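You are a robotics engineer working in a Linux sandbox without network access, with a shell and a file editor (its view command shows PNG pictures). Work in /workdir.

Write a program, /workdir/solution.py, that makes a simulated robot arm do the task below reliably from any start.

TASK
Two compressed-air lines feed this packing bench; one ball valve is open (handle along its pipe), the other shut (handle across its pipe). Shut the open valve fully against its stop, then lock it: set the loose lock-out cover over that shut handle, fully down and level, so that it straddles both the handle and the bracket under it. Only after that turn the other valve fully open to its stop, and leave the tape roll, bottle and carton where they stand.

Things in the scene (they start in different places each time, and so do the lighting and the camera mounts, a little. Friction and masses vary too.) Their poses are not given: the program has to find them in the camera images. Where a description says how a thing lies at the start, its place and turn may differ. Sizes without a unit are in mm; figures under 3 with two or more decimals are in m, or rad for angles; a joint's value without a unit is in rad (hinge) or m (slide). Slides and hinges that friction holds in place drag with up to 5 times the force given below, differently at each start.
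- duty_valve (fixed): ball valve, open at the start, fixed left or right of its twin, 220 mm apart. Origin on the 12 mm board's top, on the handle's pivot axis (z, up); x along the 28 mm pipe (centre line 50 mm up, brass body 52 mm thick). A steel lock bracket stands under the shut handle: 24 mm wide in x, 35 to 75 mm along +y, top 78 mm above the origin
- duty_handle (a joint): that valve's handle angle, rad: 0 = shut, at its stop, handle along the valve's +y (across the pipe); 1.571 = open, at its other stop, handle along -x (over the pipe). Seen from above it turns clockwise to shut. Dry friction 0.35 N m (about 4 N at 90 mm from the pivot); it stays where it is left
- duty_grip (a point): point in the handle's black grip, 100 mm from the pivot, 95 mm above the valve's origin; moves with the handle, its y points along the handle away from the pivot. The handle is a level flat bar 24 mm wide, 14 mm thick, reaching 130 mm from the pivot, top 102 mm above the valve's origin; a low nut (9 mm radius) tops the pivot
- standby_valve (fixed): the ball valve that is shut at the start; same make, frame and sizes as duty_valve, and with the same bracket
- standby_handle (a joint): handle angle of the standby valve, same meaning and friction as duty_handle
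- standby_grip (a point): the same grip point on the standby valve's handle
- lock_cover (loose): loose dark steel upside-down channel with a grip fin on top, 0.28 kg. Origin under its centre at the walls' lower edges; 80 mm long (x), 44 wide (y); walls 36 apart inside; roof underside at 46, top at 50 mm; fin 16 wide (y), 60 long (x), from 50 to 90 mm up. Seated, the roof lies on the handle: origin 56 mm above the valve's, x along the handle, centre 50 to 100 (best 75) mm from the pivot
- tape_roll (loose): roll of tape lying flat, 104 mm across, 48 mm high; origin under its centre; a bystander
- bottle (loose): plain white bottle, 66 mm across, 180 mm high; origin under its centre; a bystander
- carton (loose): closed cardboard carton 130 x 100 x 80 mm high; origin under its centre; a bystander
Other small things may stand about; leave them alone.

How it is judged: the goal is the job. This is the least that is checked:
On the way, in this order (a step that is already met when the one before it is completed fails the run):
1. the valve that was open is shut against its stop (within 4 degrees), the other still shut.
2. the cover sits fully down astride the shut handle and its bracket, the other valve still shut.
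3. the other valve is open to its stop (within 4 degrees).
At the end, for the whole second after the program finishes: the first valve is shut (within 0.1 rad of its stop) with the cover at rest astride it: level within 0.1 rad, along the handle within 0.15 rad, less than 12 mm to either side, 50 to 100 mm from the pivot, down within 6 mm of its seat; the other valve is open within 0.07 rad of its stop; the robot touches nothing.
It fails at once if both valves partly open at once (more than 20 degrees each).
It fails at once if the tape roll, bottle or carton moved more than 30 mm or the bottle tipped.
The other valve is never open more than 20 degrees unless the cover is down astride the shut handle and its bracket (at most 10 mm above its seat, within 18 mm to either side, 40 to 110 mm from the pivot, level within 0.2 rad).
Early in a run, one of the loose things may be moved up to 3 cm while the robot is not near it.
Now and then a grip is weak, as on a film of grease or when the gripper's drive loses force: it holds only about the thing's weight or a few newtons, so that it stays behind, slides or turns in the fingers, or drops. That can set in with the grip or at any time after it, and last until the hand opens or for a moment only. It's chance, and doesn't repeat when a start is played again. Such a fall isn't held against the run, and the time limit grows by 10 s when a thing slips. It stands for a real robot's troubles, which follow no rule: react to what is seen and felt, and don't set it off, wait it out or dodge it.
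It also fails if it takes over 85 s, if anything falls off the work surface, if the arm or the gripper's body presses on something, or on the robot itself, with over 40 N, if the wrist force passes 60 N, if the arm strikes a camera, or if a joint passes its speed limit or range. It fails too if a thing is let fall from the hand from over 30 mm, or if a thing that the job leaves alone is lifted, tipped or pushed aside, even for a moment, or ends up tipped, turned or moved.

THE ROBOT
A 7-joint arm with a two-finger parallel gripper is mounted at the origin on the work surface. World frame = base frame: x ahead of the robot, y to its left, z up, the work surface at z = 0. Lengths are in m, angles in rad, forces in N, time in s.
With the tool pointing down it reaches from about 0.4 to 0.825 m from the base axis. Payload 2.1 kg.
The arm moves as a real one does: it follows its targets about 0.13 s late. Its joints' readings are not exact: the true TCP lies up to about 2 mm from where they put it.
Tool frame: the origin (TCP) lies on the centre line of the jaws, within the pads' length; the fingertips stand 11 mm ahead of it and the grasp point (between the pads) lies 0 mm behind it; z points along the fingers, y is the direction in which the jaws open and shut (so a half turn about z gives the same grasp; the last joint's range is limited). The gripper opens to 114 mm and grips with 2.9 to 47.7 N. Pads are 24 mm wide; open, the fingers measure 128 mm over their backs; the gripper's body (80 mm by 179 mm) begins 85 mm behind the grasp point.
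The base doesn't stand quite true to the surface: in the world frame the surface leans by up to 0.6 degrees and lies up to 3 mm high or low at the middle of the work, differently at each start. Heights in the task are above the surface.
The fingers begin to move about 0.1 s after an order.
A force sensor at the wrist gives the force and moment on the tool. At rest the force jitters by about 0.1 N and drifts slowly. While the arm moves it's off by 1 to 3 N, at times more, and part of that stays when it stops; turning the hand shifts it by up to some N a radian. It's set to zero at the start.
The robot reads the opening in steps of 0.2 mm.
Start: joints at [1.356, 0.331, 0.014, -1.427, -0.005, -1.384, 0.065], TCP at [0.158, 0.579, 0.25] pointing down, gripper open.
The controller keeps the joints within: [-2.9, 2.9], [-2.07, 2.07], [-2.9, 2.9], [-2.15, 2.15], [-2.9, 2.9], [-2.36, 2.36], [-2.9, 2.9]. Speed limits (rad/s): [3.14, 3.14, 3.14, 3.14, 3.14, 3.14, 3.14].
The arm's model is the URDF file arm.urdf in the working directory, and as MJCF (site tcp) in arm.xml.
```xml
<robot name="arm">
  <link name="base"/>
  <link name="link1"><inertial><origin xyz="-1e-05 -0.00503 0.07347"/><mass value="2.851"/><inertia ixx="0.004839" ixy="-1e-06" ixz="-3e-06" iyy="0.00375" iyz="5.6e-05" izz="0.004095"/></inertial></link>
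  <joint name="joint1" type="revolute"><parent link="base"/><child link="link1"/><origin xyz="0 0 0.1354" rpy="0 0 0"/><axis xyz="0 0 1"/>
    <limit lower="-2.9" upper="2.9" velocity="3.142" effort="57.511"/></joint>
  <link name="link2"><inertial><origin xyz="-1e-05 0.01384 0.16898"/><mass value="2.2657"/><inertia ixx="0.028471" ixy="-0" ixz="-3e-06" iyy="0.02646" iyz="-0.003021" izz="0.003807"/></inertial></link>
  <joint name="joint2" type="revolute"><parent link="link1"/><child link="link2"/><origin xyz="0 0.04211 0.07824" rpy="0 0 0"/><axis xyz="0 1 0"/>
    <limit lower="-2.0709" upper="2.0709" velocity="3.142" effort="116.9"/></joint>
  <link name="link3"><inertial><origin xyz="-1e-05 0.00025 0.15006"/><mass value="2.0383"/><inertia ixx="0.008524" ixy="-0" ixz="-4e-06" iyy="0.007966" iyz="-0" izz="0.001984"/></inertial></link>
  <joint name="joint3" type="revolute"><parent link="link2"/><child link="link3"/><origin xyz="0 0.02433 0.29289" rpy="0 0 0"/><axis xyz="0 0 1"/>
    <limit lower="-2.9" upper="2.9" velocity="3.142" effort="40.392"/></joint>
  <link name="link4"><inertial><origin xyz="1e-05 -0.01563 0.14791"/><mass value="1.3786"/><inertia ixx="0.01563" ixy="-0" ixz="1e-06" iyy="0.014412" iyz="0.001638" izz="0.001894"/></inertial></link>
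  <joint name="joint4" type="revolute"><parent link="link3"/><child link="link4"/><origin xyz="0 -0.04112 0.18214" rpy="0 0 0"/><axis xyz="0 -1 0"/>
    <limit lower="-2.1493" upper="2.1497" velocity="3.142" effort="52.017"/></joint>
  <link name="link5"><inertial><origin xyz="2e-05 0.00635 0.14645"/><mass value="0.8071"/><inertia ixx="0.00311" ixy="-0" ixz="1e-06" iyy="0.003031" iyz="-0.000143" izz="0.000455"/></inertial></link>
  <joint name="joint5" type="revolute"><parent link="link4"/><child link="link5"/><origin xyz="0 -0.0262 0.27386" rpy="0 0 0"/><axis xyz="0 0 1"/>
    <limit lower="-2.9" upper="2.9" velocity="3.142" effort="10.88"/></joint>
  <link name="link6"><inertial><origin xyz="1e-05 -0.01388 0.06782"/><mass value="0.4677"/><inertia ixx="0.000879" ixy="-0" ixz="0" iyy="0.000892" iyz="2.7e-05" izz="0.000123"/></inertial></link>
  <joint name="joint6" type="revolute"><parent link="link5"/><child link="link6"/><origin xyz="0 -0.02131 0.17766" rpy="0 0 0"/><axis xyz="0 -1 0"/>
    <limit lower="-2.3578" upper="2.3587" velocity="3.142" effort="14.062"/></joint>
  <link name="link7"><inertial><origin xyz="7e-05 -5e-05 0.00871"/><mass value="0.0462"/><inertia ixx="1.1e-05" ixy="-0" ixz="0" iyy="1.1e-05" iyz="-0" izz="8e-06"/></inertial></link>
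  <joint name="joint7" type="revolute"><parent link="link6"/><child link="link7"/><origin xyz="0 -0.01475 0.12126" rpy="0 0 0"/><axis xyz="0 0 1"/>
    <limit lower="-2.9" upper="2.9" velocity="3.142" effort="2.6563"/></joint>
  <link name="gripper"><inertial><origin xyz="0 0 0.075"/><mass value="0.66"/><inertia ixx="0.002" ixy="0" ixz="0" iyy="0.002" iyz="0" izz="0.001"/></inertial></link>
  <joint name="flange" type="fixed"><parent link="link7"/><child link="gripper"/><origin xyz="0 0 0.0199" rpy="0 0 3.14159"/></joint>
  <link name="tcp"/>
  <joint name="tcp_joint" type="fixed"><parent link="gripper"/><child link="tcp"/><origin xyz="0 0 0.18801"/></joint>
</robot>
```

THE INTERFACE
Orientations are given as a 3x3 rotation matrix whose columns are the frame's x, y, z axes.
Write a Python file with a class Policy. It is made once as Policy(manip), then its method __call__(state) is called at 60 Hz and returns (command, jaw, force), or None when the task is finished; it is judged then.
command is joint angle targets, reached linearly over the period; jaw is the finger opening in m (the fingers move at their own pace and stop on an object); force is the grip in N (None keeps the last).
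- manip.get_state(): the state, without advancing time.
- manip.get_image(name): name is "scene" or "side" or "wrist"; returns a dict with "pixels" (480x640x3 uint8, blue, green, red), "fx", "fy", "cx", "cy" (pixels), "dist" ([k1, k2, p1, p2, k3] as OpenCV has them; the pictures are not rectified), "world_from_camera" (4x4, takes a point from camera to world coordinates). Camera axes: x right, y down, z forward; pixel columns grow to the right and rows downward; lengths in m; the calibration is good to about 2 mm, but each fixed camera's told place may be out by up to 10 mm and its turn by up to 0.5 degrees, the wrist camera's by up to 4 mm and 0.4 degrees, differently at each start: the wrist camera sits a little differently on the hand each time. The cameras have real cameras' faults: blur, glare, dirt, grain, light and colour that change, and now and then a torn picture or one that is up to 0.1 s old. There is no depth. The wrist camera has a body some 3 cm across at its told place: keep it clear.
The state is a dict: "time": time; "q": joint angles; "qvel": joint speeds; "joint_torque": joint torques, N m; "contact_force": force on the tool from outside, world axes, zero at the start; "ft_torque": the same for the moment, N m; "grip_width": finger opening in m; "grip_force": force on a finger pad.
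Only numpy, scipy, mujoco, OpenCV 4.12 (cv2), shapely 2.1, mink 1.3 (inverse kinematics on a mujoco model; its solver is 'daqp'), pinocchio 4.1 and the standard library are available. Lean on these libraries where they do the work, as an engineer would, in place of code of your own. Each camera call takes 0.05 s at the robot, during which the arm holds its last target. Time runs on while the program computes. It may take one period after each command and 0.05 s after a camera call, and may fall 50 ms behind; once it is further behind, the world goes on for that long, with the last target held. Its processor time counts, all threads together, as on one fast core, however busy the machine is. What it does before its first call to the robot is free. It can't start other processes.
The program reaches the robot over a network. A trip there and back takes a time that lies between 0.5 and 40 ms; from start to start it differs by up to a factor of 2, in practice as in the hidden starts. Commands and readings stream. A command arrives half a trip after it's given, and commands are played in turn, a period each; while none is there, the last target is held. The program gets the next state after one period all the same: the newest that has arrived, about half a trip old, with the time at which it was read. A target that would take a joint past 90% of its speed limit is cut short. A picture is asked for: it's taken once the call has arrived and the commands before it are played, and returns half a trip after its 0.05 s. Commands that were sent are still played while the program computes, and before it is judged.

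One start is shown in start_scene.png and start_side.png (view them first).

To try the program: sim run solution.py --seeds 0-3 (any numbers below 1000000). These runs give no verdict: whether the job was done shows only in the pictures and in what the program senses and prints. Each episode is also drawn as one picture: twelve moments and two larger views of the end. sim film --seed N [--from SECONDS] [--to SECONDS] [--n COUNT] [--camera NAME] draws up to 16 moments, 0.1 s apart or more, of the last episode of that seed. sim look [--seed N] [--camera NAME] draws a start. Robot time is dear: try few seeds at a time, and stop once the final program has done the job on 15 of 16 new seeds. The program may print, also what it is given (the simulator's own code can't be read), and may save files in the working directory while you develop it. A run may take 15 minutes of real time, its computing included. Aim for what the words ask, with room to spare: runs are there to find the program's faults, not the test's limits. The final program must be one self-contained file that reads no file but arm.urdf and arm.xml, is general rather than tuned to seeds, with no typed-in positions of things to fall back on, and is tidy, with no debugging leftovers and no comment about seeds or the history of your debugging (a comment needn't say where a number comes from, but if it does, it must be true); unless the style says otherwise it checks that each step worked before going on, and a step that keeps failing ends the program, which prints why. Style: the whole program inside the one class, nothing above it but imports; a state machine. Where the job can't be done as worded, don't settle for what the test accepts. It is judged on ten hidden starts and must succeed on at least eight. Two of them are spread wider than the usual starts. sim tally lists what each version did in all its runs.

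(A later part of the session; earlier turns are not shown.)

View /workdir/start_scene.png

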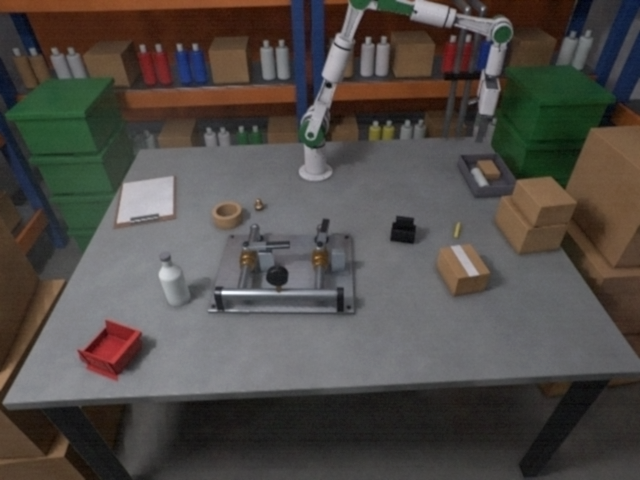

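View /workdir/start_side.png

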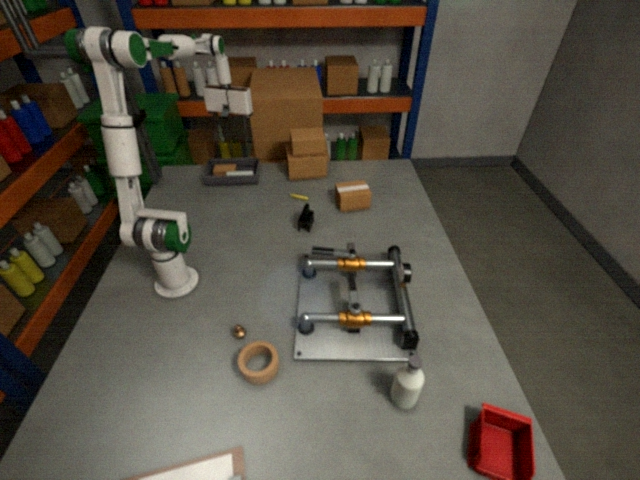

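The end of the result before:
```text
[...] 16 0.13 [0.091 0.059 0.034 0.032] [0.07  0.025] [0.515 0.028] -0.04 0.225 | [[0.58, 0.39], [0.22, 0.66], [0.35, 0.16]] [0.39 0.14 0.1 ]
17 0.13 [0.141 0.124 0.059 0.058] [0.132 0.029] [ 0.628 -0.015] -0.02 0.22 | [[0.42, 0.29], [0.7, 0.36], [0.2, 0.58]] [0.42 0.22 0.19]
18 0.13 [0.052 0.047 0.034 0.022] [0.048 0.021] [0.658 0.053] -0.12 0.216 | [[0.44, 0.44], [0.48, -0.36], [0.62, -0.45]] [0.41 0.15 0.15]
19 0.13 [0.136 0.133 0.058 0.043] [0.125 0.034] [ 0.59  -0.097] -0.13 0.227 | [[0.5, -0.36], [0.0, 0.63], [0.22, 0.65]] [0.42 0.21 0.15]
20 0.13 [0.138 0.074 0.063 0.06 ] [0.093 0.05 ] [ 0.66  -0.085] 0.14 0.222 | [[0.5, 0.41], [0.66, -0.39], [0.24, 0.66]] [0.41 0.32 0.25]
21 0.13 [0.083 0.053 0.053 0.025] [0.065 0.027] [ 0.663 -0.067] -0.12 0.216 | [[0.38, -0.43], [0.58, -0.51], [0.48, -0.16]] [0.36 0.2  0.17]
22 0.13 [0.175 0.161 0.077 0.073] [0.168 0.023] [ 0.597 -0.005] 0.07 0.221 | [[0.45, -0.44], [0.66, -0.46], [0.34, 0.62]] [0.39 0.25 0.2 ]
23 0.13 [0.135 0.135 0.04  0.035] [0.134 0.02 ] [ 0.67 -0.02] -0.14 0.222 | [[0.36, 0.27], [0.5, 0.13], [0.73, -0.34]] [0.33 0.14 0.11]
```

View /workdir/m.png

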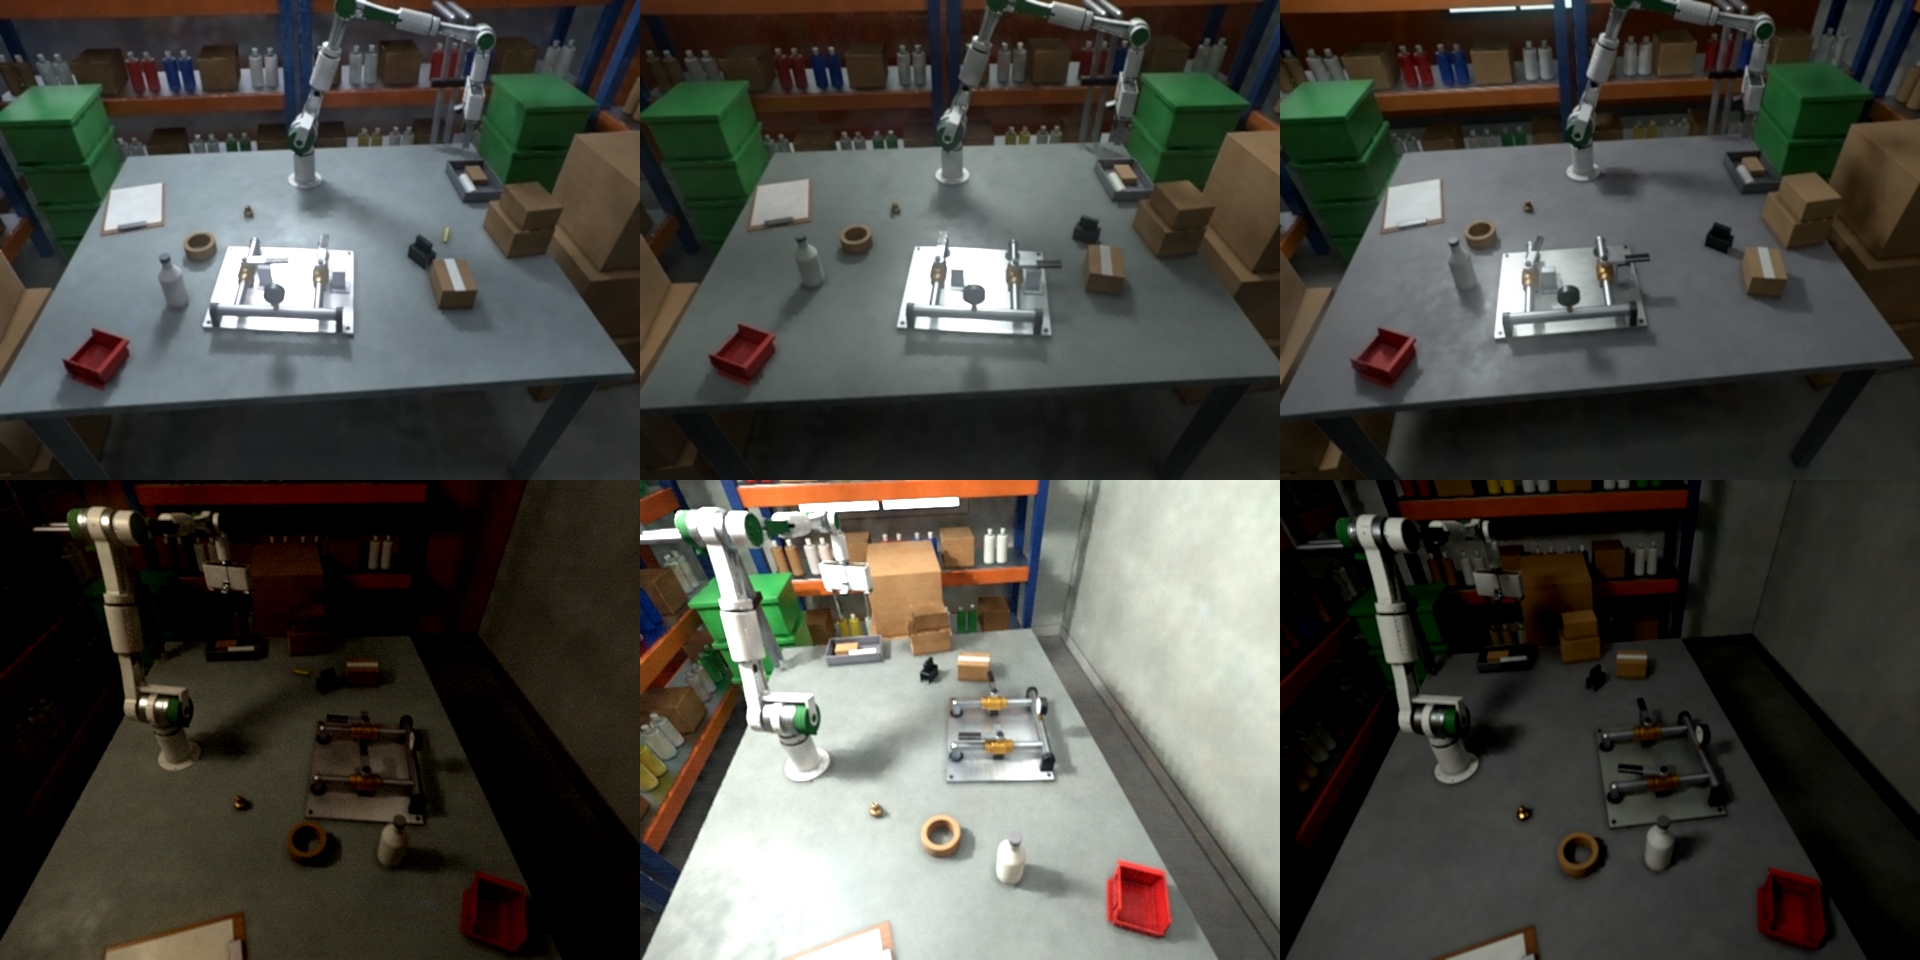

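```bash
cd /workdir; cat > solution.py <<'E'
import itertools

import cv2
import mink
import mujoco
import numpy as np
from scipy import ndimage, optimize
from scipy.spatial.transform import Rotation


class Policy:
    """Shut the open valve, lock it with the cover, then open the other valve.

    A state machine: each state is a generator that yields once per control period and returns
    the name of the next state. The fixed cameras say roughly where things are, edge models
    fitted to wrist pictures say exactly, and the wrist force finds the stops and the seat.
    A hand pose is (x, y, z, yaw) of the TCP with the tool pointing down.
    """

    DT = 1 / 60
    MAX_TRIES = 4

    # Valves; heights are above the work surface.
    SPACING = 0.220
    BRASS_Z = 0.065
    HANDLE_TOP = 0.114
    HANDLE_WIDTH = 0.024
    GRIP_RADIUS = 0.100
    GRIP_Z = 0.104
    SHUT, OPEN = 0.0, np.pi / 2
    SEAT_RADIUS = 0.075
    SEAT_Z = 0.068

    # Cover: lower and upper corners of its two walls, its roof and its fin.
    COVER_BOXES = np.array([[[-40, -22, 0], [40, -18, 50]], [[-40, 18, 0], [40, 22, 50]],
                            [[-40, -22, 46], [40, 22, 50]], [[-30, -8, 50], [30, 8, 90]]]) / 1000
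    FIN_WIDTH = 0.016
    FIN_GRIP_Z = 0.069

    # Hand.
    WIDE, AJAR = 0.114, 0.050
    HANDLE_FORCE, COVER_FORCE = 30.0, 40.0
    TRAVEL_Z = 0.215
    MAX_LOAD = 45.0

    # Vision.
    CELL = 0.005
    MIN_HANDLE_SCORE = 0.25
    MIN_COVER_SCORE = 0.25

    class Abort(Exception):
        """The job cannot go on; the message says why."""

    def __init__(self, manip):
        self.manip = manip
        self.model = mujoco.MjModel.from_xml_path("arm.xml")
        self.target = mink.Configuration(self.model)
        self.measured = mink.Configuration(self.model)
        self.limits = [mink.ConfigurationLimit(self.model)]
        self.tcp_task = mink.FrameTask("tcp", "site", 1.0, 0.5, lm_damping=1e-3)
        self.elbow_task = mink.PostureTask(self.model, [1e-4, 1e-4, 2e-2, 1e-4, 1e-4, 1e-4, 1e-4])
        self.elbow_task.set_target(np.zeros(7))

        self.grid = np.stack(np.meshgrid(np.arange(0, 0.95, self.CELL),
                                         np.arange(-0.8, 0.8, self.CELL), indexing="ij"), -1)
        self.handle_edges = self._handle_edges()
        self.cover_edges = self._cover_edges()

        self.reading = None
        self.pose = None
        self.jaw, self.force = self.WIDE, self.HANDLE_FORCE
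        self.camera_offset = np.zeros(3)    # correction to the wrist camera's place, tool axes
        self.bench_guesses, self.cover_guesses = [], []
        self.bench = None                   # x, y, z, yaw of the point between the two valves
        self.angles = None                  # handle angles, right valve then left valve
        self.duty = self.standby = None
        self.cover = None                   # x, y, z, yaw
        self.tries = {}
        self.machine = self._run()

    def __call__(self, state):
        self.reading = state
        if self.pose is None:
            self.target.update(state["q"])
            self.pose = self._hand_pose()
        try:
            next(self.machine)
        except StopIteration:
            return None
        return self._joint_targets(), self.jaw, self.force

    def _run(self):
        states = {"survey": self._survey, "find_valves": self._find_valves,
                  "shut_duty": self._shut_duty, "find_cover": self._find_cover,
                  "pick_cover": self._pick_cover, "seat_cover": self._seat_cover,
                  "check_lock": self._check_lock, "open_standby": self._open_standby}
        state = "survey"
        try:
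            while state != "done":
                state = yield from states[state]()
            print("Done: first valve shut and locked, second valve open.")
        except self.Abort as reason:
            print(f"Giving up in {state}: {reason}")

    def _retry(self, state, reason):
        """Name the state that mends a failure, unless that failure keeps coming back."""
        self.tries[reason] = self.tries.get(reason, 0) + 1
        if self.tries[reason] >= self.MAX_TRIES:
            raise self.Abort(reason)
        print(f"{self.reading['time']:.1f} s: {reason}; going to {state}")
        return state

    # ---------------------------------------------------------------- states

    def _survey(self):
        """Find likely places of the valves and the cover with the fixed cameras."""
        yield from self._wait(0.1)
        pictures = [self.manip.get_image(name) for name in ("scene", "side")]
        self.bench_guesses = self._guess_benches(pictures)
        self.cover_guesses = self._guess_covers(pictures)
        if not self.bench_guesses:
            return self._retry("survey", "no pair of valves in sight")
        return "find_valves"

    def _find_valves(self):
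        """Measure the valves from two hand turns, which also shows the wrist camera's offset."""
        if not self.bench_guesses:
            return self._retry("survey", "the valves were not found")
        guess = self.bench_guesses.pop(0)
        across = yield from self._look(guess, guess[3] + np.pi / 2, 0.32, back=-0.02)
        along = yield from self._look(guess, guess[3], 0.30, back=0.03)
        bench, angles, score = self._search_bench(along, guess)
        if score < self.MIN_HANDLE_SCORE or abs(angles[0] - angles[1]) < 0.6:
            return self._retry("find_valves", "no open and shut handle where expected")
        other, score = self._shift_bench(across, bench, angles)
        turn = along["hand"][:2, :2] - across["hand"][:2, :2]
        offset = np.linalg.solve(turn, other[:2] - bench[:2])
        if score < self.MIN_HANDLE_SCORE or np.linalg.norm(offset) > 0.012:
            self.bench_guesses.insert(0, bench)
            return self._retry("find_valves", "two views of the valves disagree")
        self.camera_offset[:2] += offset
        bench[:2] += along["hand"][:2, :2] @ offset
        self.bench, self.angles = bench, angles
        self.duty, self.standby = int(np.argmax(angles)), int(np.argmin(angles))
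        return "shut_duty"

    def _shut_duty(self):
        if not (yield from self._turn_valve(self.duty, self.SHUT)):
            return self._retry("shut_duty", "the open valve is not at its shut stop")
        return "find_cover"

    def _find_cover(self):
        """Try the likely places in turn; a second, closer look must confirm the first."""
        spots = [p for p in self.cover_guesses if not self._on_board(p)]
        for spot in spots[:3]:
            heading = np.arctan2(spot[1], spot[0])
            first = yield from self._look([*spot, 0], heading, 0.24, back=0.0)
            cover, score = self._search_cover([first], [*spot, 0.0], 0.05, np.arange(0, np.pi, 0.08))
            if score < self.MIN_COVER_SCORE:
                continue
            cover[3] = self._nearest_half_turn(cover[3], heading)
            second = yield from self._look(cover, cover[3], self.TRAVEL_Z - 0.01, back=0.0)
            closer, score = self._search_cover([second], cover[:3], 0.012,
                                               cover[3] + np.arange(-0.16, 0.17, 0.04))
            if score >= self.MIN_COVER_SCORE and np.linalg.norm(closer[:2] - cover[:2]) < 0.006:
                self.cover = closer
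                return "pick_cover"
        self.cover_guesses = self._guess_covers([self.manip.get_image(n) for n in ("scene", "side")])
        return self._retry("find_cover", "the cover was not found standing upright")

    def _pick_cover(self):
        grasp = self.cover + [0, 0, self.FIN_GRIP_Z, 0]
        self.jaw = self.AJAR
        yield from self._move(grasp + [0, 0, 0.05, 0])
        if (yield from self._lower(grasp[2], 0.06, 8.0)):
            yield from self._rise()
            return self._retry("find_cover", "the fingers met something above the fin")
        held = yield from self._grip(self.FIN_WIDTH, self.COVER_FORCE)
        if held:
            yield from self._move(self.pose + [0, 0, 0.02, 0], speed=0.08)
            yield from self._wait(0.2)
            held = self._holding(self.FIN_WIDTH)
        if not held:
            yield from self._release()
            return self._retry("find_cover", "the cover did not come up with the hand")
        return "seat_cover"

    def _seat_cover(self):
        seat = self._on_handle(self.duty, self.SHUT, self.SEAT_RADIUS, self.SEAT_Z + self.FIN_GRIP_Z)
        seat[3] = self._nearest_half_turn(seat[3], np.clip(self.pose[3], -1.4, 1.4))
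        yield from self._rise()
        yield from self._move([*seat[:2], self.TRAVEL_Z, seat[3]], speed=0.25)
        yield from self._wait(0.2)
        if not self._holding(self.FIN_WIDTH):
            yield from self._release()
            return self._retry("check_lock", "the cover left the hand")
        self._wrist_view()
        yield from self._lower(seat[2] + 0.012, 0.04, 6.0)
        yield from self._lower(seat[2] - 0.012, 0.012, 6.0)
        self._wrist_view()
        yield from self._release()
        return "check_lock"

    def _check_lock(self):
        seat = self._on_handle(self.duty, self.SHUT, self.SEAT_RADIUS, self.SEAT_Z)
        yaw = self._nearest_half_turn(seat[3], self.pose[3])
        view = yield from self._look(seat, yaw, self.TRAVEL_Z + 0.03, back=0.0)
        cover, score = self._search_cover([view], seat[:3], 0.025,
                                          seat[3] + np.arange(-0.16, 0.17, 0.04))
        along, aside, up = self._rotation(seat[3]).T @ (cover[:3] - seat[:3])
        if score >= self.MIN_COVER_SCORE and abs(along) < 0.02 and abs(aside) < 0.008:
            return "open_standby"
        self.cover_guesses = self._guess_covers([self.manip.get_image(n) for n in ("scene", "side")])
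        return self._retry("find_cover", "the cover is not on its seat")

    def _open_standby(self):
        if not (yield from self._turn_valve(self.standby, self.OPEN)):
            return self._retry("open_standby", "the second valve is not at its open stop")
        return "done"

    # ---------------------------------------------------------------- turning a valve

    def _turn_valve(self, valve, stop):
        """Grip the handle, turn it to a stop and let go; true if felt and seen to be there."""
        grasp = self._on_handle(valve, self.angles[valve], self.GRIP_RADIUS, self.GRIP_Z)
        self.jaw = self.AJAR
        yield from self._move([*grasp[:2], self.TRAVEL_Z, grasp[3]])
        yield from self._move(grasp + [0, 0, 0.04, 0])
        felt = False
        if not (yield from self._lower(grasp[2], 0.06, 8.0)):
            yield from self._wait(0.2)
            tare = self._wrench()
            if (yield from self._grip(self.HANDLE_WIDTH, self.HANDLE_FORCE)):
                felt = yield from self._swing(valve, stop, tare)
        yield from self._release()
        pivot = self._pivot(self.bench, valve)
        view = yield from self._look(pivot, self.pose[3], self.TRAVEL_Z + 0.02, back=0.04)
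        angle, score = self._measure_angle(view, valve)
        if score < self.MIN_HANDLE_SCORE:
            raise self.Abort("the handle cannot be seen")
        self.angles[valve] = angle
        return felt and abs(angle - stop) < 0.04

    def _swing(self, valve, stop, tare):
        """Follow the handle's arc, yielding to side loads, and creep until the torque rises."""
        start = self.angles[valve]
        sense = 1.0 if stop == self.OPEN else -1.0
        sweep = max(sense * (stop - start) - 0.04, 0.0)
        steps = int((0.6 + sweep / 0.6) / self.DT)
        path = np.r_[sweep * self._ease(np.linspace(0, 1, steps)),
                     sweep + np.arange(0, 0.14, 0.05 * self.DT)]
        radius, height = self.GRIP_RADIUS, self.GRIP_Z
        drag = []
        for angle in start + sense * path:
            self.pose = self._on_handle(valve, angle, radius, height)
            yield
            wrench = self._wrench() - tare
            inward, across, up = self._rotation(self.pose[3]).T @ wrench[:3]
            if not self._holding(self.HANDLE_WIDTH) or np.linalg.norm(wrench[:3]) > self.MAX_LOAD:
                return False
            radius -= self._yield_to(inward)
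            height += self._yield_to(up)
            torque = sense * (across * radius - wrench[5])
            if sense * (stop - angle) > 0.04:
                drag.append(torque)
            elif torque > (np.percentile(drag[-60:], 75) if len(drag) > 60 else 1.8) + 0.8:
                self.pose = self._on_handle(valve, angle - sense * 0.008, radius, height)
                yield from self._wait(0.15)
                return True
        return False

    def _yield_to(self, load):
        """Distance to give way in one period to a load, beyond the sensor's error."""
        return 2e-4 * self.DT * (load - np.clip(load, -2.5, 2.5))

    # ---------------------------------------------------------------- arm and gripper

    def _joint_targets(self):
        x, y, z, yaw = self.pose
        down = mink.SO3.from_z_radians(yaw) @ mink.SO3.from_x_radians(np.pi)
        self.tcp_task.set_target(mink.SE3.from_rotation_and_translation(down, np.array([x, y, z])))
        step = mink.solve_ik(self.target, [self.tcp_task, self.elbow_task], 1.0, "daqp", 1e-6,
                             limits=self.limits)
        self.target.integrate_inplace(step, 1.0)
        return self.target.q

    def _hand_frame(self):
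        self.measured.update(self.reading["q"])
        return self.measured.get_transform_frame_to_world("tcp", "site").as_matrix()

    def _hand_pose(self):
        frame = self._hand_frame()
        return np.r_[frame[:3, 3], np.arctan2(frame[1, 0], frame[0, 0])]

    def _wrench(self):
        return np.r_[self.reading["contact_force"], self.reading["ft_torque"]]

    def _wait(self, seconds):
        for _ in range(round(seconds / self.DT)):
            yield

    def _move(self, goal, speed=0.35):
        """Move smoothly in a straight line at the given mean speed."""
        start, change = self.pose.copy(), np.asarray(goal) - self.pose
        if np.abs(change).max() < 1e-4:
            return
        seconds = 0.25 + max(np.linalg.norm(change[:3]) / speed, abs(change[3]) / 1.2)
        for share in self._ease(np.linspace(0, 1, int(seconds / self.DT))):
            self.pose = start + share * change
            yield

    def _rise(self):
        yield from self._move([*self.pose[:2], max(self.pose[2], self.TRAVEL_Z), self.pose[3]])

    def _lower(self, height, speed, load):
        """Go straight down to a height; true if an upward load stopped the hand on the way."""
        yield from self._wait(0.15)
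        tare = self._wrench()[2]
        while self.pose[2] > height:
            self.pose[2] = max(height, self.pose[2] - speed * self.DT)
            yield
            if self._wrench()[2] - tare > load:
                self.pose[2] = self._hand_pose()[2]
                return True
        return False

    def _grip(self, width, force):
        """Close the fingers until they rest; true if they hold a thing of the given width."""
        self.jaw, self.force = 0.0, force
        widths = []
        while len(widths) < 90 and (len(widths) < 20 or widths[-8] - widths[-1] > 3e-4):
            yield
            widths.append(self.reading["grip_width"])
        return self._holding(width)

    def _holding(self, width):
        return abs(self.reading["grip_width"] - width) < 0.004

    def _release(self):
        self.jaw = self.AJAR
        yield from self._wait(0.45)
        yield from self._rise()

    def _look(self, spot, yaw, height, back):
        """Take a wrist picture with the hand at rest, a distance back from above a spot."""
        self.jaw = self.WIDE
        place = np.asarray(spot[:2]) - back * self._rotation(yaw)[:2, 0]
        yield from self._move([*place, height, yaw])
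        yield from self._wait(0.35)
        return self._wrist_view()

    # ---------------------------------------------------------------- geometry

    @staticmethod
    def _ease(u):
        return (1 - np.cos(np.pi * u)) / 2

    @staticmethod
    def _rotation(yaw):
        c, s = np.cos(yaw), np.sin(yaw)
        return np.array([[c, -s, 0], [s, c, 0], [0, 0, 1]])

    @staticmethod
    def _nearest_half_turn(yaw, near):
        return near + (yaw - near + np.pi / 2) % np.pi - np.pi / 2

    def _pivot(self, bench, valve):
        return bench[:3] + (valve - 0.5) * self.SPACING * self._rotation(bench[3])[:, 1]

    def _on_handle(self, valve, angle, radius, height):
        """Pose on a handle's centre line, with x pointing at the pivot."""
        yaw = self.bench[3] + angle - np.pi / 2
        place = self._pivot(self.bench, valve) - radius * self._rotation(yaw)[:, 0]
        return np.r_[place[:2], height + self.bench[2] / 2, yaw]

    def _on_board(self, spot):
        x, y = self._rotation(self.bench[3])[:2, :2].T @ (spot[:2] - self.bench[:2])
        return -0.16 < x < 0.23 and abs(y) < 0.21

    # ---------------------------------------------------------------- fixed cameras

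    def _top_view(self, picture, image, height):
        """Resample an image onto the grid, as a level plane at the given height."""
        frame = picture["world_from_camera"]
        points = np.dstack([self.grid, np.full(self.grid.shape[:2], height)])
        local = (points - frame[:3, 3]) @ frame[:3, :3]
        ray = local[..., :2] / local[..., 2:]
        r2 = (ray ** 2).sum(-1, keepdims=True)
        k1, k2 = picture["dist"][:2]
        pixel = (ray * (1 + k1 * r2 + k2 * r2 ** 2) * [picture["fx"], picture["fy"]]
                 + [picture["cx"], picture["cy"]])
        return cv2.remap(image, pixel.astype(np.float32), None, cv2.INTER_LINEAR)

    def _balanced(self, picture):
        """The picture, smoothed and tinted so that the work surface is grey."""
        image = cv2.GaussianBlur(picture["pixels"], (0, 0), 0.8).astype(np.float32)
        surface = np.median(self._top_view(picture, image, 0.0).reshape(-1, 3), axis=0) + 1
        return image * (surface.mean() / surface)

    def _blobs(self, image, inner, outer):
        return (cv2.GaussianBlur(image, (0, 0), inner / self.CELL)
                - cv2.GaussianBlur(image, (0, 0), outer / self.CELL))

    def _peaks(self, image, count):
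        """Places and values of the highest peaks within the arm's reach."""
        reach = np.linalg.norm(self.grid, axis=-1)
        peak = (image == ndimage.maximum_filter(image, 15)) & (image > 0)
        peak &= (reach > 0.3) & (reach < 0.85)
        order = np.argsort(-image[peak])[:count]
        return self.grid[peak][order], image[peak][order]

    def _guess_benches(self, pictures):
        """Bench poses from pairs of brass blobs that lie the valves' spacing apart, best first."""
        maps = []
        for picture in pictures:
            b, g, r = cv2.split(self._balanced(picture))
            brass = np.maximum((np.minimum(r, g) - b - np.abs(r - g) / 2) / (g + b + 20), 0)
            seen = self._top_view(picture, brass, self.BRASS_Z)
            maps.append(np.maximum(self._blobs(seen, 0.014, 0.035), 0))
        spots, values = self._peaks(np.sqrt(maps[0] * maps[1]) + 0.15 * (maps[0] + maps[1]), 14)
        guesses = []
        for i, j in itertools.permutations(range(len(spots)), 2):
            middle, span = (spots[i] + spots[j]) / 2, spots[j] - spots[i]
            misfit = abs(np.linalg.norm(span) - self.SPACING)
            if span[1] > abs(span[0]) and misfit < 0.04 and np.linalg.norm(middle) > 0.42:
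                merit = np.sqrt(values[i] * values[j]) * np.exp(-(misfit / 0.025) ** 2)
                guesses.append((merit, np.r_[middle, 0, np.arctan2(-span[0], span[1])]))
        return [pose for _, pose in sorted(guesses, key=lambda guess: -guess[0])]

    def _guess_covers(self, pictures):
        """Places where both cameras see something dark and colourless, best first."""
        maps = []
        for picture in pictures:
            image = self._balanced(picture)
            small = cv2.resize(picture["pixels"], None, fx=0.25, fy=0.25, interpolation=cv2.INTER_AREA)
            ground = cv2.resize(cv2.medianBlur(small, 21), None, fx=4, fy=4).mean(-1) + 1
            high, low = image.max(-1), image.min(-1)
            grey = np.exp(-((high - low) / (high + 40) / 0.18) ** 2)
            dark = (np.clip(1 - high / ground, 0, 0.7) * grey).astype(np.float32)
            maps.append([self._top_view(picture, dark, height) for height in (0.02, 0.045, 0.07)])
        return list(self._peaks(self._blobs(np.sqrt(np.prod(maps, 0)).mean(0), 0.012, 0.05), 12)[0])

    # ---------------------------------------------------------------- wrist camera

    def _wrist_view(self):
        """A wrist picture as a field of edge directions (doubled angles, contrast evened out)."""
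        picture = self.manip.get_image("wrist")
        hand = self._hand_frame()[:3, :3]
        lens = np.array([[picture["fx"], 0, picture["cx"]], [0, picture["fy"], picture["cy"]], [0, 0, 1]])
        image = cv2.undistort(picture["pixels"], lens, picture["dist"]).astype(np.float32)
        image = cv2.GaussianBlur(np.sqrt(image + 10), (0, 0), 1.0)
        gx, gy = (cv2.Sobel(image, -1, dx, 1 - dx, scale=1 / 8) for dx in (1, 0))
        xx, yy, xy = (cv2.transform(a, np.full((1, 3), 1 / 3)) for a in (gx * gx, gy * gy, gx * gy))
        strength = np.sqrt(xx + yy) + 1e-6
        scale = 1 / (strength * (cv2.GaussianBlur(strength, (0, 0), 3) + 0.04) * 2)
        field = np.dstack([(yy - xx) * scale, -2 * xy * scale])
        frame = picture["world_from_camera"]
        return {"sharp": field, "soft": cv2.GaussianBlur(field, (0, 0), 1.5), "hand": hand,
                "focal": np.diag(lens)[:2], "centre": lens[:2, 2],
                "axes": frame[:3, :3], "eye": frame[:3, 3] + hand @ self.camera_offset}

    @staticmethod
    def _match(view, edges, shifts=np.zeros((1, 3)), field="sharp"):
        """How well model edges (points and tangents) lie on the picture's, for each shift."""
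        points, tangents = (edges[0] - view["eye"]) @ view["axes"], edges[1] @ view["axes"]
        run = tangents[:, :2] * points[:, 2:] - points[:, :2] * tangents[:, 2:]
        doubled = 2 * np.arctan2(run[:, 1], run[:, 0])
        weight = np.linalg.norm(run, axis=1)
        wanted = (np.c_[np.cos(doubled), np.sin(doubled)] * (weight / weight.sum())[:, None])
        lens = np.diag([*view["focal"], 1.0])
        lens[2, :2] = view["centre"]
        points, shifts = (points @ lens).astype(np.float32), (shifts @ view["axes"] @ lens).astype(np.float32)
        u, v, depth = (points[:, i] + shifts[:, i, None] for i in range(3))
        found = cv2.remap(view[field], u / depth, v / depth, cv2.INTER_LINEAR)
        return found.reshape(len(shifts), -1) @ wanted.ravel().astype(np.float32)

    @staticmethod
    def _segments(ends, step):
        """Points and tangents along straight segments."""
        points, tangents = [], []
        for a, b in np.asarray(ends, float):
            length = np.linalg.norm(b - a)
            count = max(round(length / step), 1)
            points += [a + (b - a) * (i + 0.5) / count for i in range(count)]
            tangents += [(b - a) / length] * count
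        return np.array([points, tangents])

    def _placed(self, edges, place, rotation):
        edges = edges @ rotation.T
        edges[0] += place
        return edges

    @staticmethod
    def _shifts(reach, step):
        span = np.arange(-reach, reach + step / 2, step)
        return np.array([(x, y, 0) for x in span for y in span if np.hypot(x, y) <= 1.1 * reach])

    @staticmethod
    def _refine(score, start, steps):
        """Climb to the nearest peak of a score; returns the parameters and the score there."""
        start, steps = np.asarray(start, float), np.asarray(steps)
        simplex = np.vstack([np.zeros(len(start)), np.eye(len(start))])
        best = optimize.minimize(lambda u: -score(start + u * steps), simplex[0], method="Nelder-Mead",
                                 options={"initial_simplex": simplex, "xatol": 0.05, "fatol": 1e-3,
                                          "maxfev": 300})
        return start + best.x * steps, -best.fun

    def _handle_edges(self):
        """A handle's top, along x: the black grip, the bar, the boss and the nut."""
        lines = [[(0.060, -0.010), (0.060, 0.010)], [(0.130, -0.010), (0.130, 0.010)]] * 2
        for side in (-1, 1):
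            lines += [[(0.060, side * 0.010), (0.130, side * 0.010)],
                      [(0.012, side * 0.012), (0.060, side * 0.012)]]
        parts = [self._segments([[(*end, self.HANDLE_TOP) for end in line] for line in lines], 0.003)]
        for radius, rise, gap in ((0.015, 0.0, 1.0), (0.009, 0.003, 0.0)):
            turns = np.linspace(gap, 2 * np.pi - gap, 24)
            rim = np.c_[radius * np.cos(turns), radius * np.sin(turns), np.full(24, self.HANDLE_TOP + rise)]
            parts.append(np.array([rim, np.c_[-np.sin(turns), np.cos(turns), np.zeros(24)]]))
        return np.concatenate(parts, axis=1)

    def _handle_at(self, bench, valve, angle):
        heading = self._rotation(bench[3] + np.pi / 2 + angle)
        return self._placed(self.handle_edges, self._pivot(bench, valve), heading)

    def _bench_at(self, bench, angles):
        return np.concatenate([self._handle_at(bench, v, angles[v]) for v in (0, 1)], axis=1)

    def _search_handle(self, view, bench, valve, reach):
        """Coarse pivot and angle of one handle."""
        shifts, angles = self._shifts(reach, 0.0015), np.arange(-0.25, 1.85, 0.025)
        scores = np.array([self._match(view, self._handle_at(bench, valve, a), shifts, "soft") for a in angles])
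        i, j = np.unravel_index(scores.argmax(), scores.shape)
        return self._pivot(bench, valve) + shifts[j], angles[i]

    def _search_bench(self, view, guess):
        """Bench pose, handle angles and the poorer handle's score."""
        (right, right_angle), (left, left_angle) = (self._search_handle(view, guess, v, 0.024) for v in (0, 1))
        span = left - right
        yaw = np.arctan2(-span[0], span[1])
        tops = (left + right) / 2 + [0, 0, self.HANDLE_TOP]
        middle = view["eye"] + (tops - view["eye"]) * self.SPACING / np.linalg.norm(span)
        start = np.r_[middle - [0, 0, self.HANDLE_TOP], yaw, np.array([right_angle, left_angle]) + guess[3] - yaw]
        best, _ = self._refine(lambda p: self._match(view, self._bench_at(p[:4], p[4:]))[0], start,
                               [0.001, 0.001, 0.002, 0.005, 0.01, 0.01])
        score = min(self._match(view, self._handle_at(best[:4], v, best[4 + v]))[0] for v in (0, 1))
        return best[:4], best[4:], score if abs(best[2]) < 0.025 else 0.0

    def _shift_bench(self, view, bench, angles):
        """Where an already measured bench appears to stand in another view."""
        edges, shifts = self._bench_at(bench, angles), self._shifts(0.018, 0.001)
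        start = shifts[self._match(view, edges, shifts, "soft").argmax()]
        shift, score = self._refine(lambda p: self._match(view, edges, p[None])[0], start, [0.001, 0.001, 0.002])
        return bench[:3] + shift, score

    def _measure_angle(self, view, valve):
        pivot, angle = self._search_handle(view, self.bench, valve, 0.0045)
        start = np.r_[self.bench[:3] + pivot - self._pivot(self.bench, valve), angle]
        best, score = self._refine(
            lambda p: self._match(view, self._handle_at(np.r_[p[:3], self.bench[3]], valve, p[3]))[0],
            start, [0.001, 0.001, 0.002, 0.01])
        return best[3], score

    def _cover_edges(self):
        """The outer edges of the cover's channel and fin."""
        channel = [(-22, 0), (-22, 50), (22, 50), (22, 0), (18, 0), (18, 46), (-18, 46), (-18, 0)]
        fin = [(-8, 50), (-8, 90), (8, 90), (8, 50)]
        lines = []
        for section, half in ((channel, 40), (fin, 30)):
            for a, b in zip(section, section[1:] + section[:1]):
                lines += [[(-half, *a), (half, *a)], [(-half, *a), (-half, *b)], [(half, *a), (half, *b)]]
        return self._segments(np.array(lines) / 1000, 0.004)

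    def _visible_cover(self, view, place, rotation):
        """Those of the cover's edges that the cover itself does not hide from the camera."""
        points = self.cover_edges[0][:, None]
        ray = rotation.T @ (view["eye"] - place) - points + 1e-9
        low = (self.COVER_BOXES[:, 0] + 2e-4 - points) / ray
        high = (self.COVER_BOXES[:, 1] - 2e-4 - points) / ray
        enter, leave = np.minimum(low, high).max(-1), np.maximum(low, high).min(-1)
        return self.cover_edges[:, ~((enter < leave) & (leave > 0)).any(1)]

    def _search_cover(self, views, near, reach, yaws):
        """Pose and score of the upright cover within reach of a place."""
        view = views[0]
        near, shifts = np.asarray(near), self._shifts(reach, 0.002)
        found = []
        for yaw in yaws:
            rotation = self._rotation(yaw)
            edges = self._placed(self._visible_cover(view, near, rotation)[:, ::2], near, rotation)
            scores = self._match(view, edges, shifts, "soft")
            found.append((scores.max(), np.r_[near + shifts[scores.argmax()], yaw]))
        fits = []
        for _, start in sorted(found, key=lambda item: -item[0])[:4]:
            edges = self._visible_cover(view, start[:3], self._rotation(start[3]))
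            fits.append(self._refine(
                lambda p: self._match(view, self._placed(edges, p[:3], self._rotation(p[3])))[0],
                start, [0.001, 0.001, 0.003, 0.02]))
        return max(fits, key=lambda fit: fit[1])
E
cat > dev/dbg.py <<'E'
import sys,pickle,time,numpy as np,importlib.util
np.set_printoptions(precision=4,suppress=True,linewidth=200)
sp=importlib.util.spec_from_file_location('sol','/workdir/solution.py');sol=importlib.util.module_from_spec(sp);sp.loader.exec_module(sol)
class Spy:
    def __init__(s,m,o): s.m=m;s.o=o
    def get_state(s): return s.m.get_state()
    def get_image(s,n):
        im=s.m.get_image(n);s.o.ims.append(dict(im,name=n,t=s.o.reading['time'],q=s.o.reading['q'],off=s.o.camera_offset.copy(),w=s.o.reading['grip_width']));return im
class Policy(sol.Policy):
    def __init__(s,m):
        s.ims=[];s.log=[];s.ev=[];s.f='data/r_%d.pkl'%(time.time()*1e4)
        super().__init__(Spy(m,s))
        for n in dir(s):
            if n in('_search_bench','_shift_bench','_measure_angle','_search_cover','_cover_in_hand','_search_fallen'): setattr(s,n,s.wrap(n))
            if n in('_swing','_lower','_grip'): setattr(s,n,s.wrapg(n))
    def wrap(s,n):
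        f=getattr(s,n)
        def g(*a,**k):
            t=time.process_time();r=f(*a,**k);print('%.1f'%s.reading['time'],n,*[np.round(x,4) if not isinstance(x,(tuple,list)) else x for x in (r if isinstance(r,tuple) else [r]) if x is not None],'cpu %.2f'%(time.process_time()-t));s.ev.append((n,len(s.ims)-1,[x for x in a if not isinstance(x,dict) and not(isinstance(x,list) and isinstance(x[0],dict))],pickle.loads(pickle.dumps(r))));return r
        return g
    def wrapg(s,n):
        f=getattr(s,n)
        def g(*a,**k):
            r=yield from f(*a,**k)
            if n!='_lower' or r: print('%.1f'%s.reading['time'],n,r,s._hand_pose(),'w %.4f'%s.reading['grip_width'],s._wrench()[:3].round(1), (s._on_handle(a[0],a[1],.1,.104) if n=='_swing' else ''))
            return r
        return g
    def __call__(s,st):
        r=super().__call__(st)
        s.log.append(np.r_[st['time'],s.pose[:4],s._hand_pose(),s._wrench(),st['grip_width'],st['grip_force'],s.jaw])
        if r is None or (st['time']>82 and not hasattr(s,'sv')):
            s.sv=1;print('offset',s.camera_offset,s.f);pickle.dump(dict(ims=s.ims,log=np.array(s.log),ev=s.ev,bench=s.bench),open(s.f,'wb'))
        return r
E
cat > dev/run.sh <<'E'
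cd /workdir; sim run ${2:-dev/dbg.py} --seeds $1 > dev/out.txt; cat dev/out.txt >> dev/all.txt
awk '/^seed [0-9]+:/{s=$2;sub(":","",s)} /data\/r_/{print "mv " $NF " data/run_" s ".pkl"}' dev/out.txt | sh; cat dev/out.txt
E
sh dev/run.sh 0-1
```

```text
seed 0: ran (39.98 s, 0.35 s of it while the program computed)
  peaks (forces smoothed over 0.04 s; joint_speed as a share of its limit): {'wrist_N': 9.56, 'joint_speed': 0.5}
  printed:
    4.9 _search_bench [ 0.5717 -0.0227  0.0016 -0.1385] [0.0682 1.2992] 0.398 cpu 0.18
    4.9 _shift_bench [ 0.573  -0.0251  0.0009] 0.5688 cpu 0.01
    7.8 _grip True [ 0.4975  0.1264  0.1048 -0.4013] w 0.0239 [ 1.6  0.7 -0.3] 
    12.6 _swing True [ 0.6034  0.1853  0.1049 -1.7552] w 0.0245 [-6.   3.3  1.5] [ 0.6025  0.1848  0.1048 -1.7093]
    14.3 _measure_angle 0.0039 0.6208 cpu 0.01
    17.1 _search_cover [0.4117 0.4299 0.0029 2.5936] 0.6351 cpu 0.12
    19.0 _search_cover [ 0.4104  0.4305  0.0017 -0.5454] 0.4747 cpu 0.03
    21.1 _grip True [ 0.4109  0.431   0.0708 -0.5392] w 0.0158 [ 0.5 -0.6  0.2] 
    27.4 _lower True [ 0.5996  0.1599  0.1371 -1.7093] w 0.0158 [-1.  -1.3  3.2] 
    29.1 _search_cover [ 0.5996  0.1595  0.0698 -1.7157] 0.6295 cpu 0.03
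    31.9 _grip True [ 0.5658 -0.0325  0.1049 -1.6442] w 0.0239 [ 0.4 -1.2 -0.1] 
    36.9 _swing True [ 0.46   -0.1163  0.1044 -0.1215] w 0.0240 [1.9 7.8 4.3] [ 0.4593 -0.1184  0.1048 -0.1385]
    38.6 _measure_angle 1.57 0.6042 cpu 0.01
    Done: first valve shut and locked, second valve open.
    offset [0.0019 0.0003 0.    ] data/r_17992195687933.pkl
seed 1: ran (39.91 s, 0.33 s of it while the program computed)
  peaks (forces smoothed over 0.04 s; joint_speed as a share of its limit): {'wrist_N': 8.48, 'joint_speed': 0.49}
  printed:
    5.2 _search_bench [ 0.5895 -0.0878  0.0012  0.1401] [0.0337 1.5246] 0.4022 cpu 0.19
    5.2 _shift_bench [ 0.5878 -0.0909 -0.0015] 0.5266 cpu 0.01
    8.1 _grip True [0.4751 0.0123 0.1046 0.0925] w 0.0239 [-1.3  4.1  2.1] 
    13.5 _swing True [ 0.5626  0.1199  0.1037 -1.493 ] w 0.0249 [-6.6  4.7 -2. ] [ 0.5609  0.1178  0.1046 -1.4307]
    15.3 _measure_angle 0.0108 0.6259 cpu 0.02
    17.4 _search_cover [ 0.5404 -0.4569  0.0016  2.8797] 0.4338 cpu 0.11
    18.5 _search_cover [ 0.54   -0.4572  0.0026 -0.2618] 0.4841 cpu 0.03
    20.5 _grip True [ 0.54   -0.4571  0.0717 -0.2634] w 0.0158 [-0.3  0.4  0.1] 
    27.6 _lower True [ 0.5648  0.093   0.1397 -1.4308] w 0.0158 [-1.5  0.8  3.3] 
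    29.2 _search_cover [ 0.5657  0.0917  0.0651 -1.4425] 0.5855 cpu 0.03
    32.0 _grip True [ 0.5902 -0.1006  0.1047 -1.3996] w 0.0240 [0.2 1.  0.1] 
    36.8 _swing True [ 0.5086 -0.2106  0.1053  0.155 ] w 0.0239 [3.1 4.8 4.4] [ 0.5066 -0.2131  0.1046  0.1401]
    38.5 _measure_angle 1.5832 0.5337 cpu 0.02
    Done: first valve shut and locked, second valve open.
    offset [0.0003 0.0025 0.    ] data/r_17992195687933.pkl
seed 0 drawn, picture: /workdir/pics/film_29_0.png
seed 1 drawn, picture: /workdir/pics/film_29_1.png
2 run
mv: cannot stat 'data/r_17992195687933.pkl': No such file or directory
```

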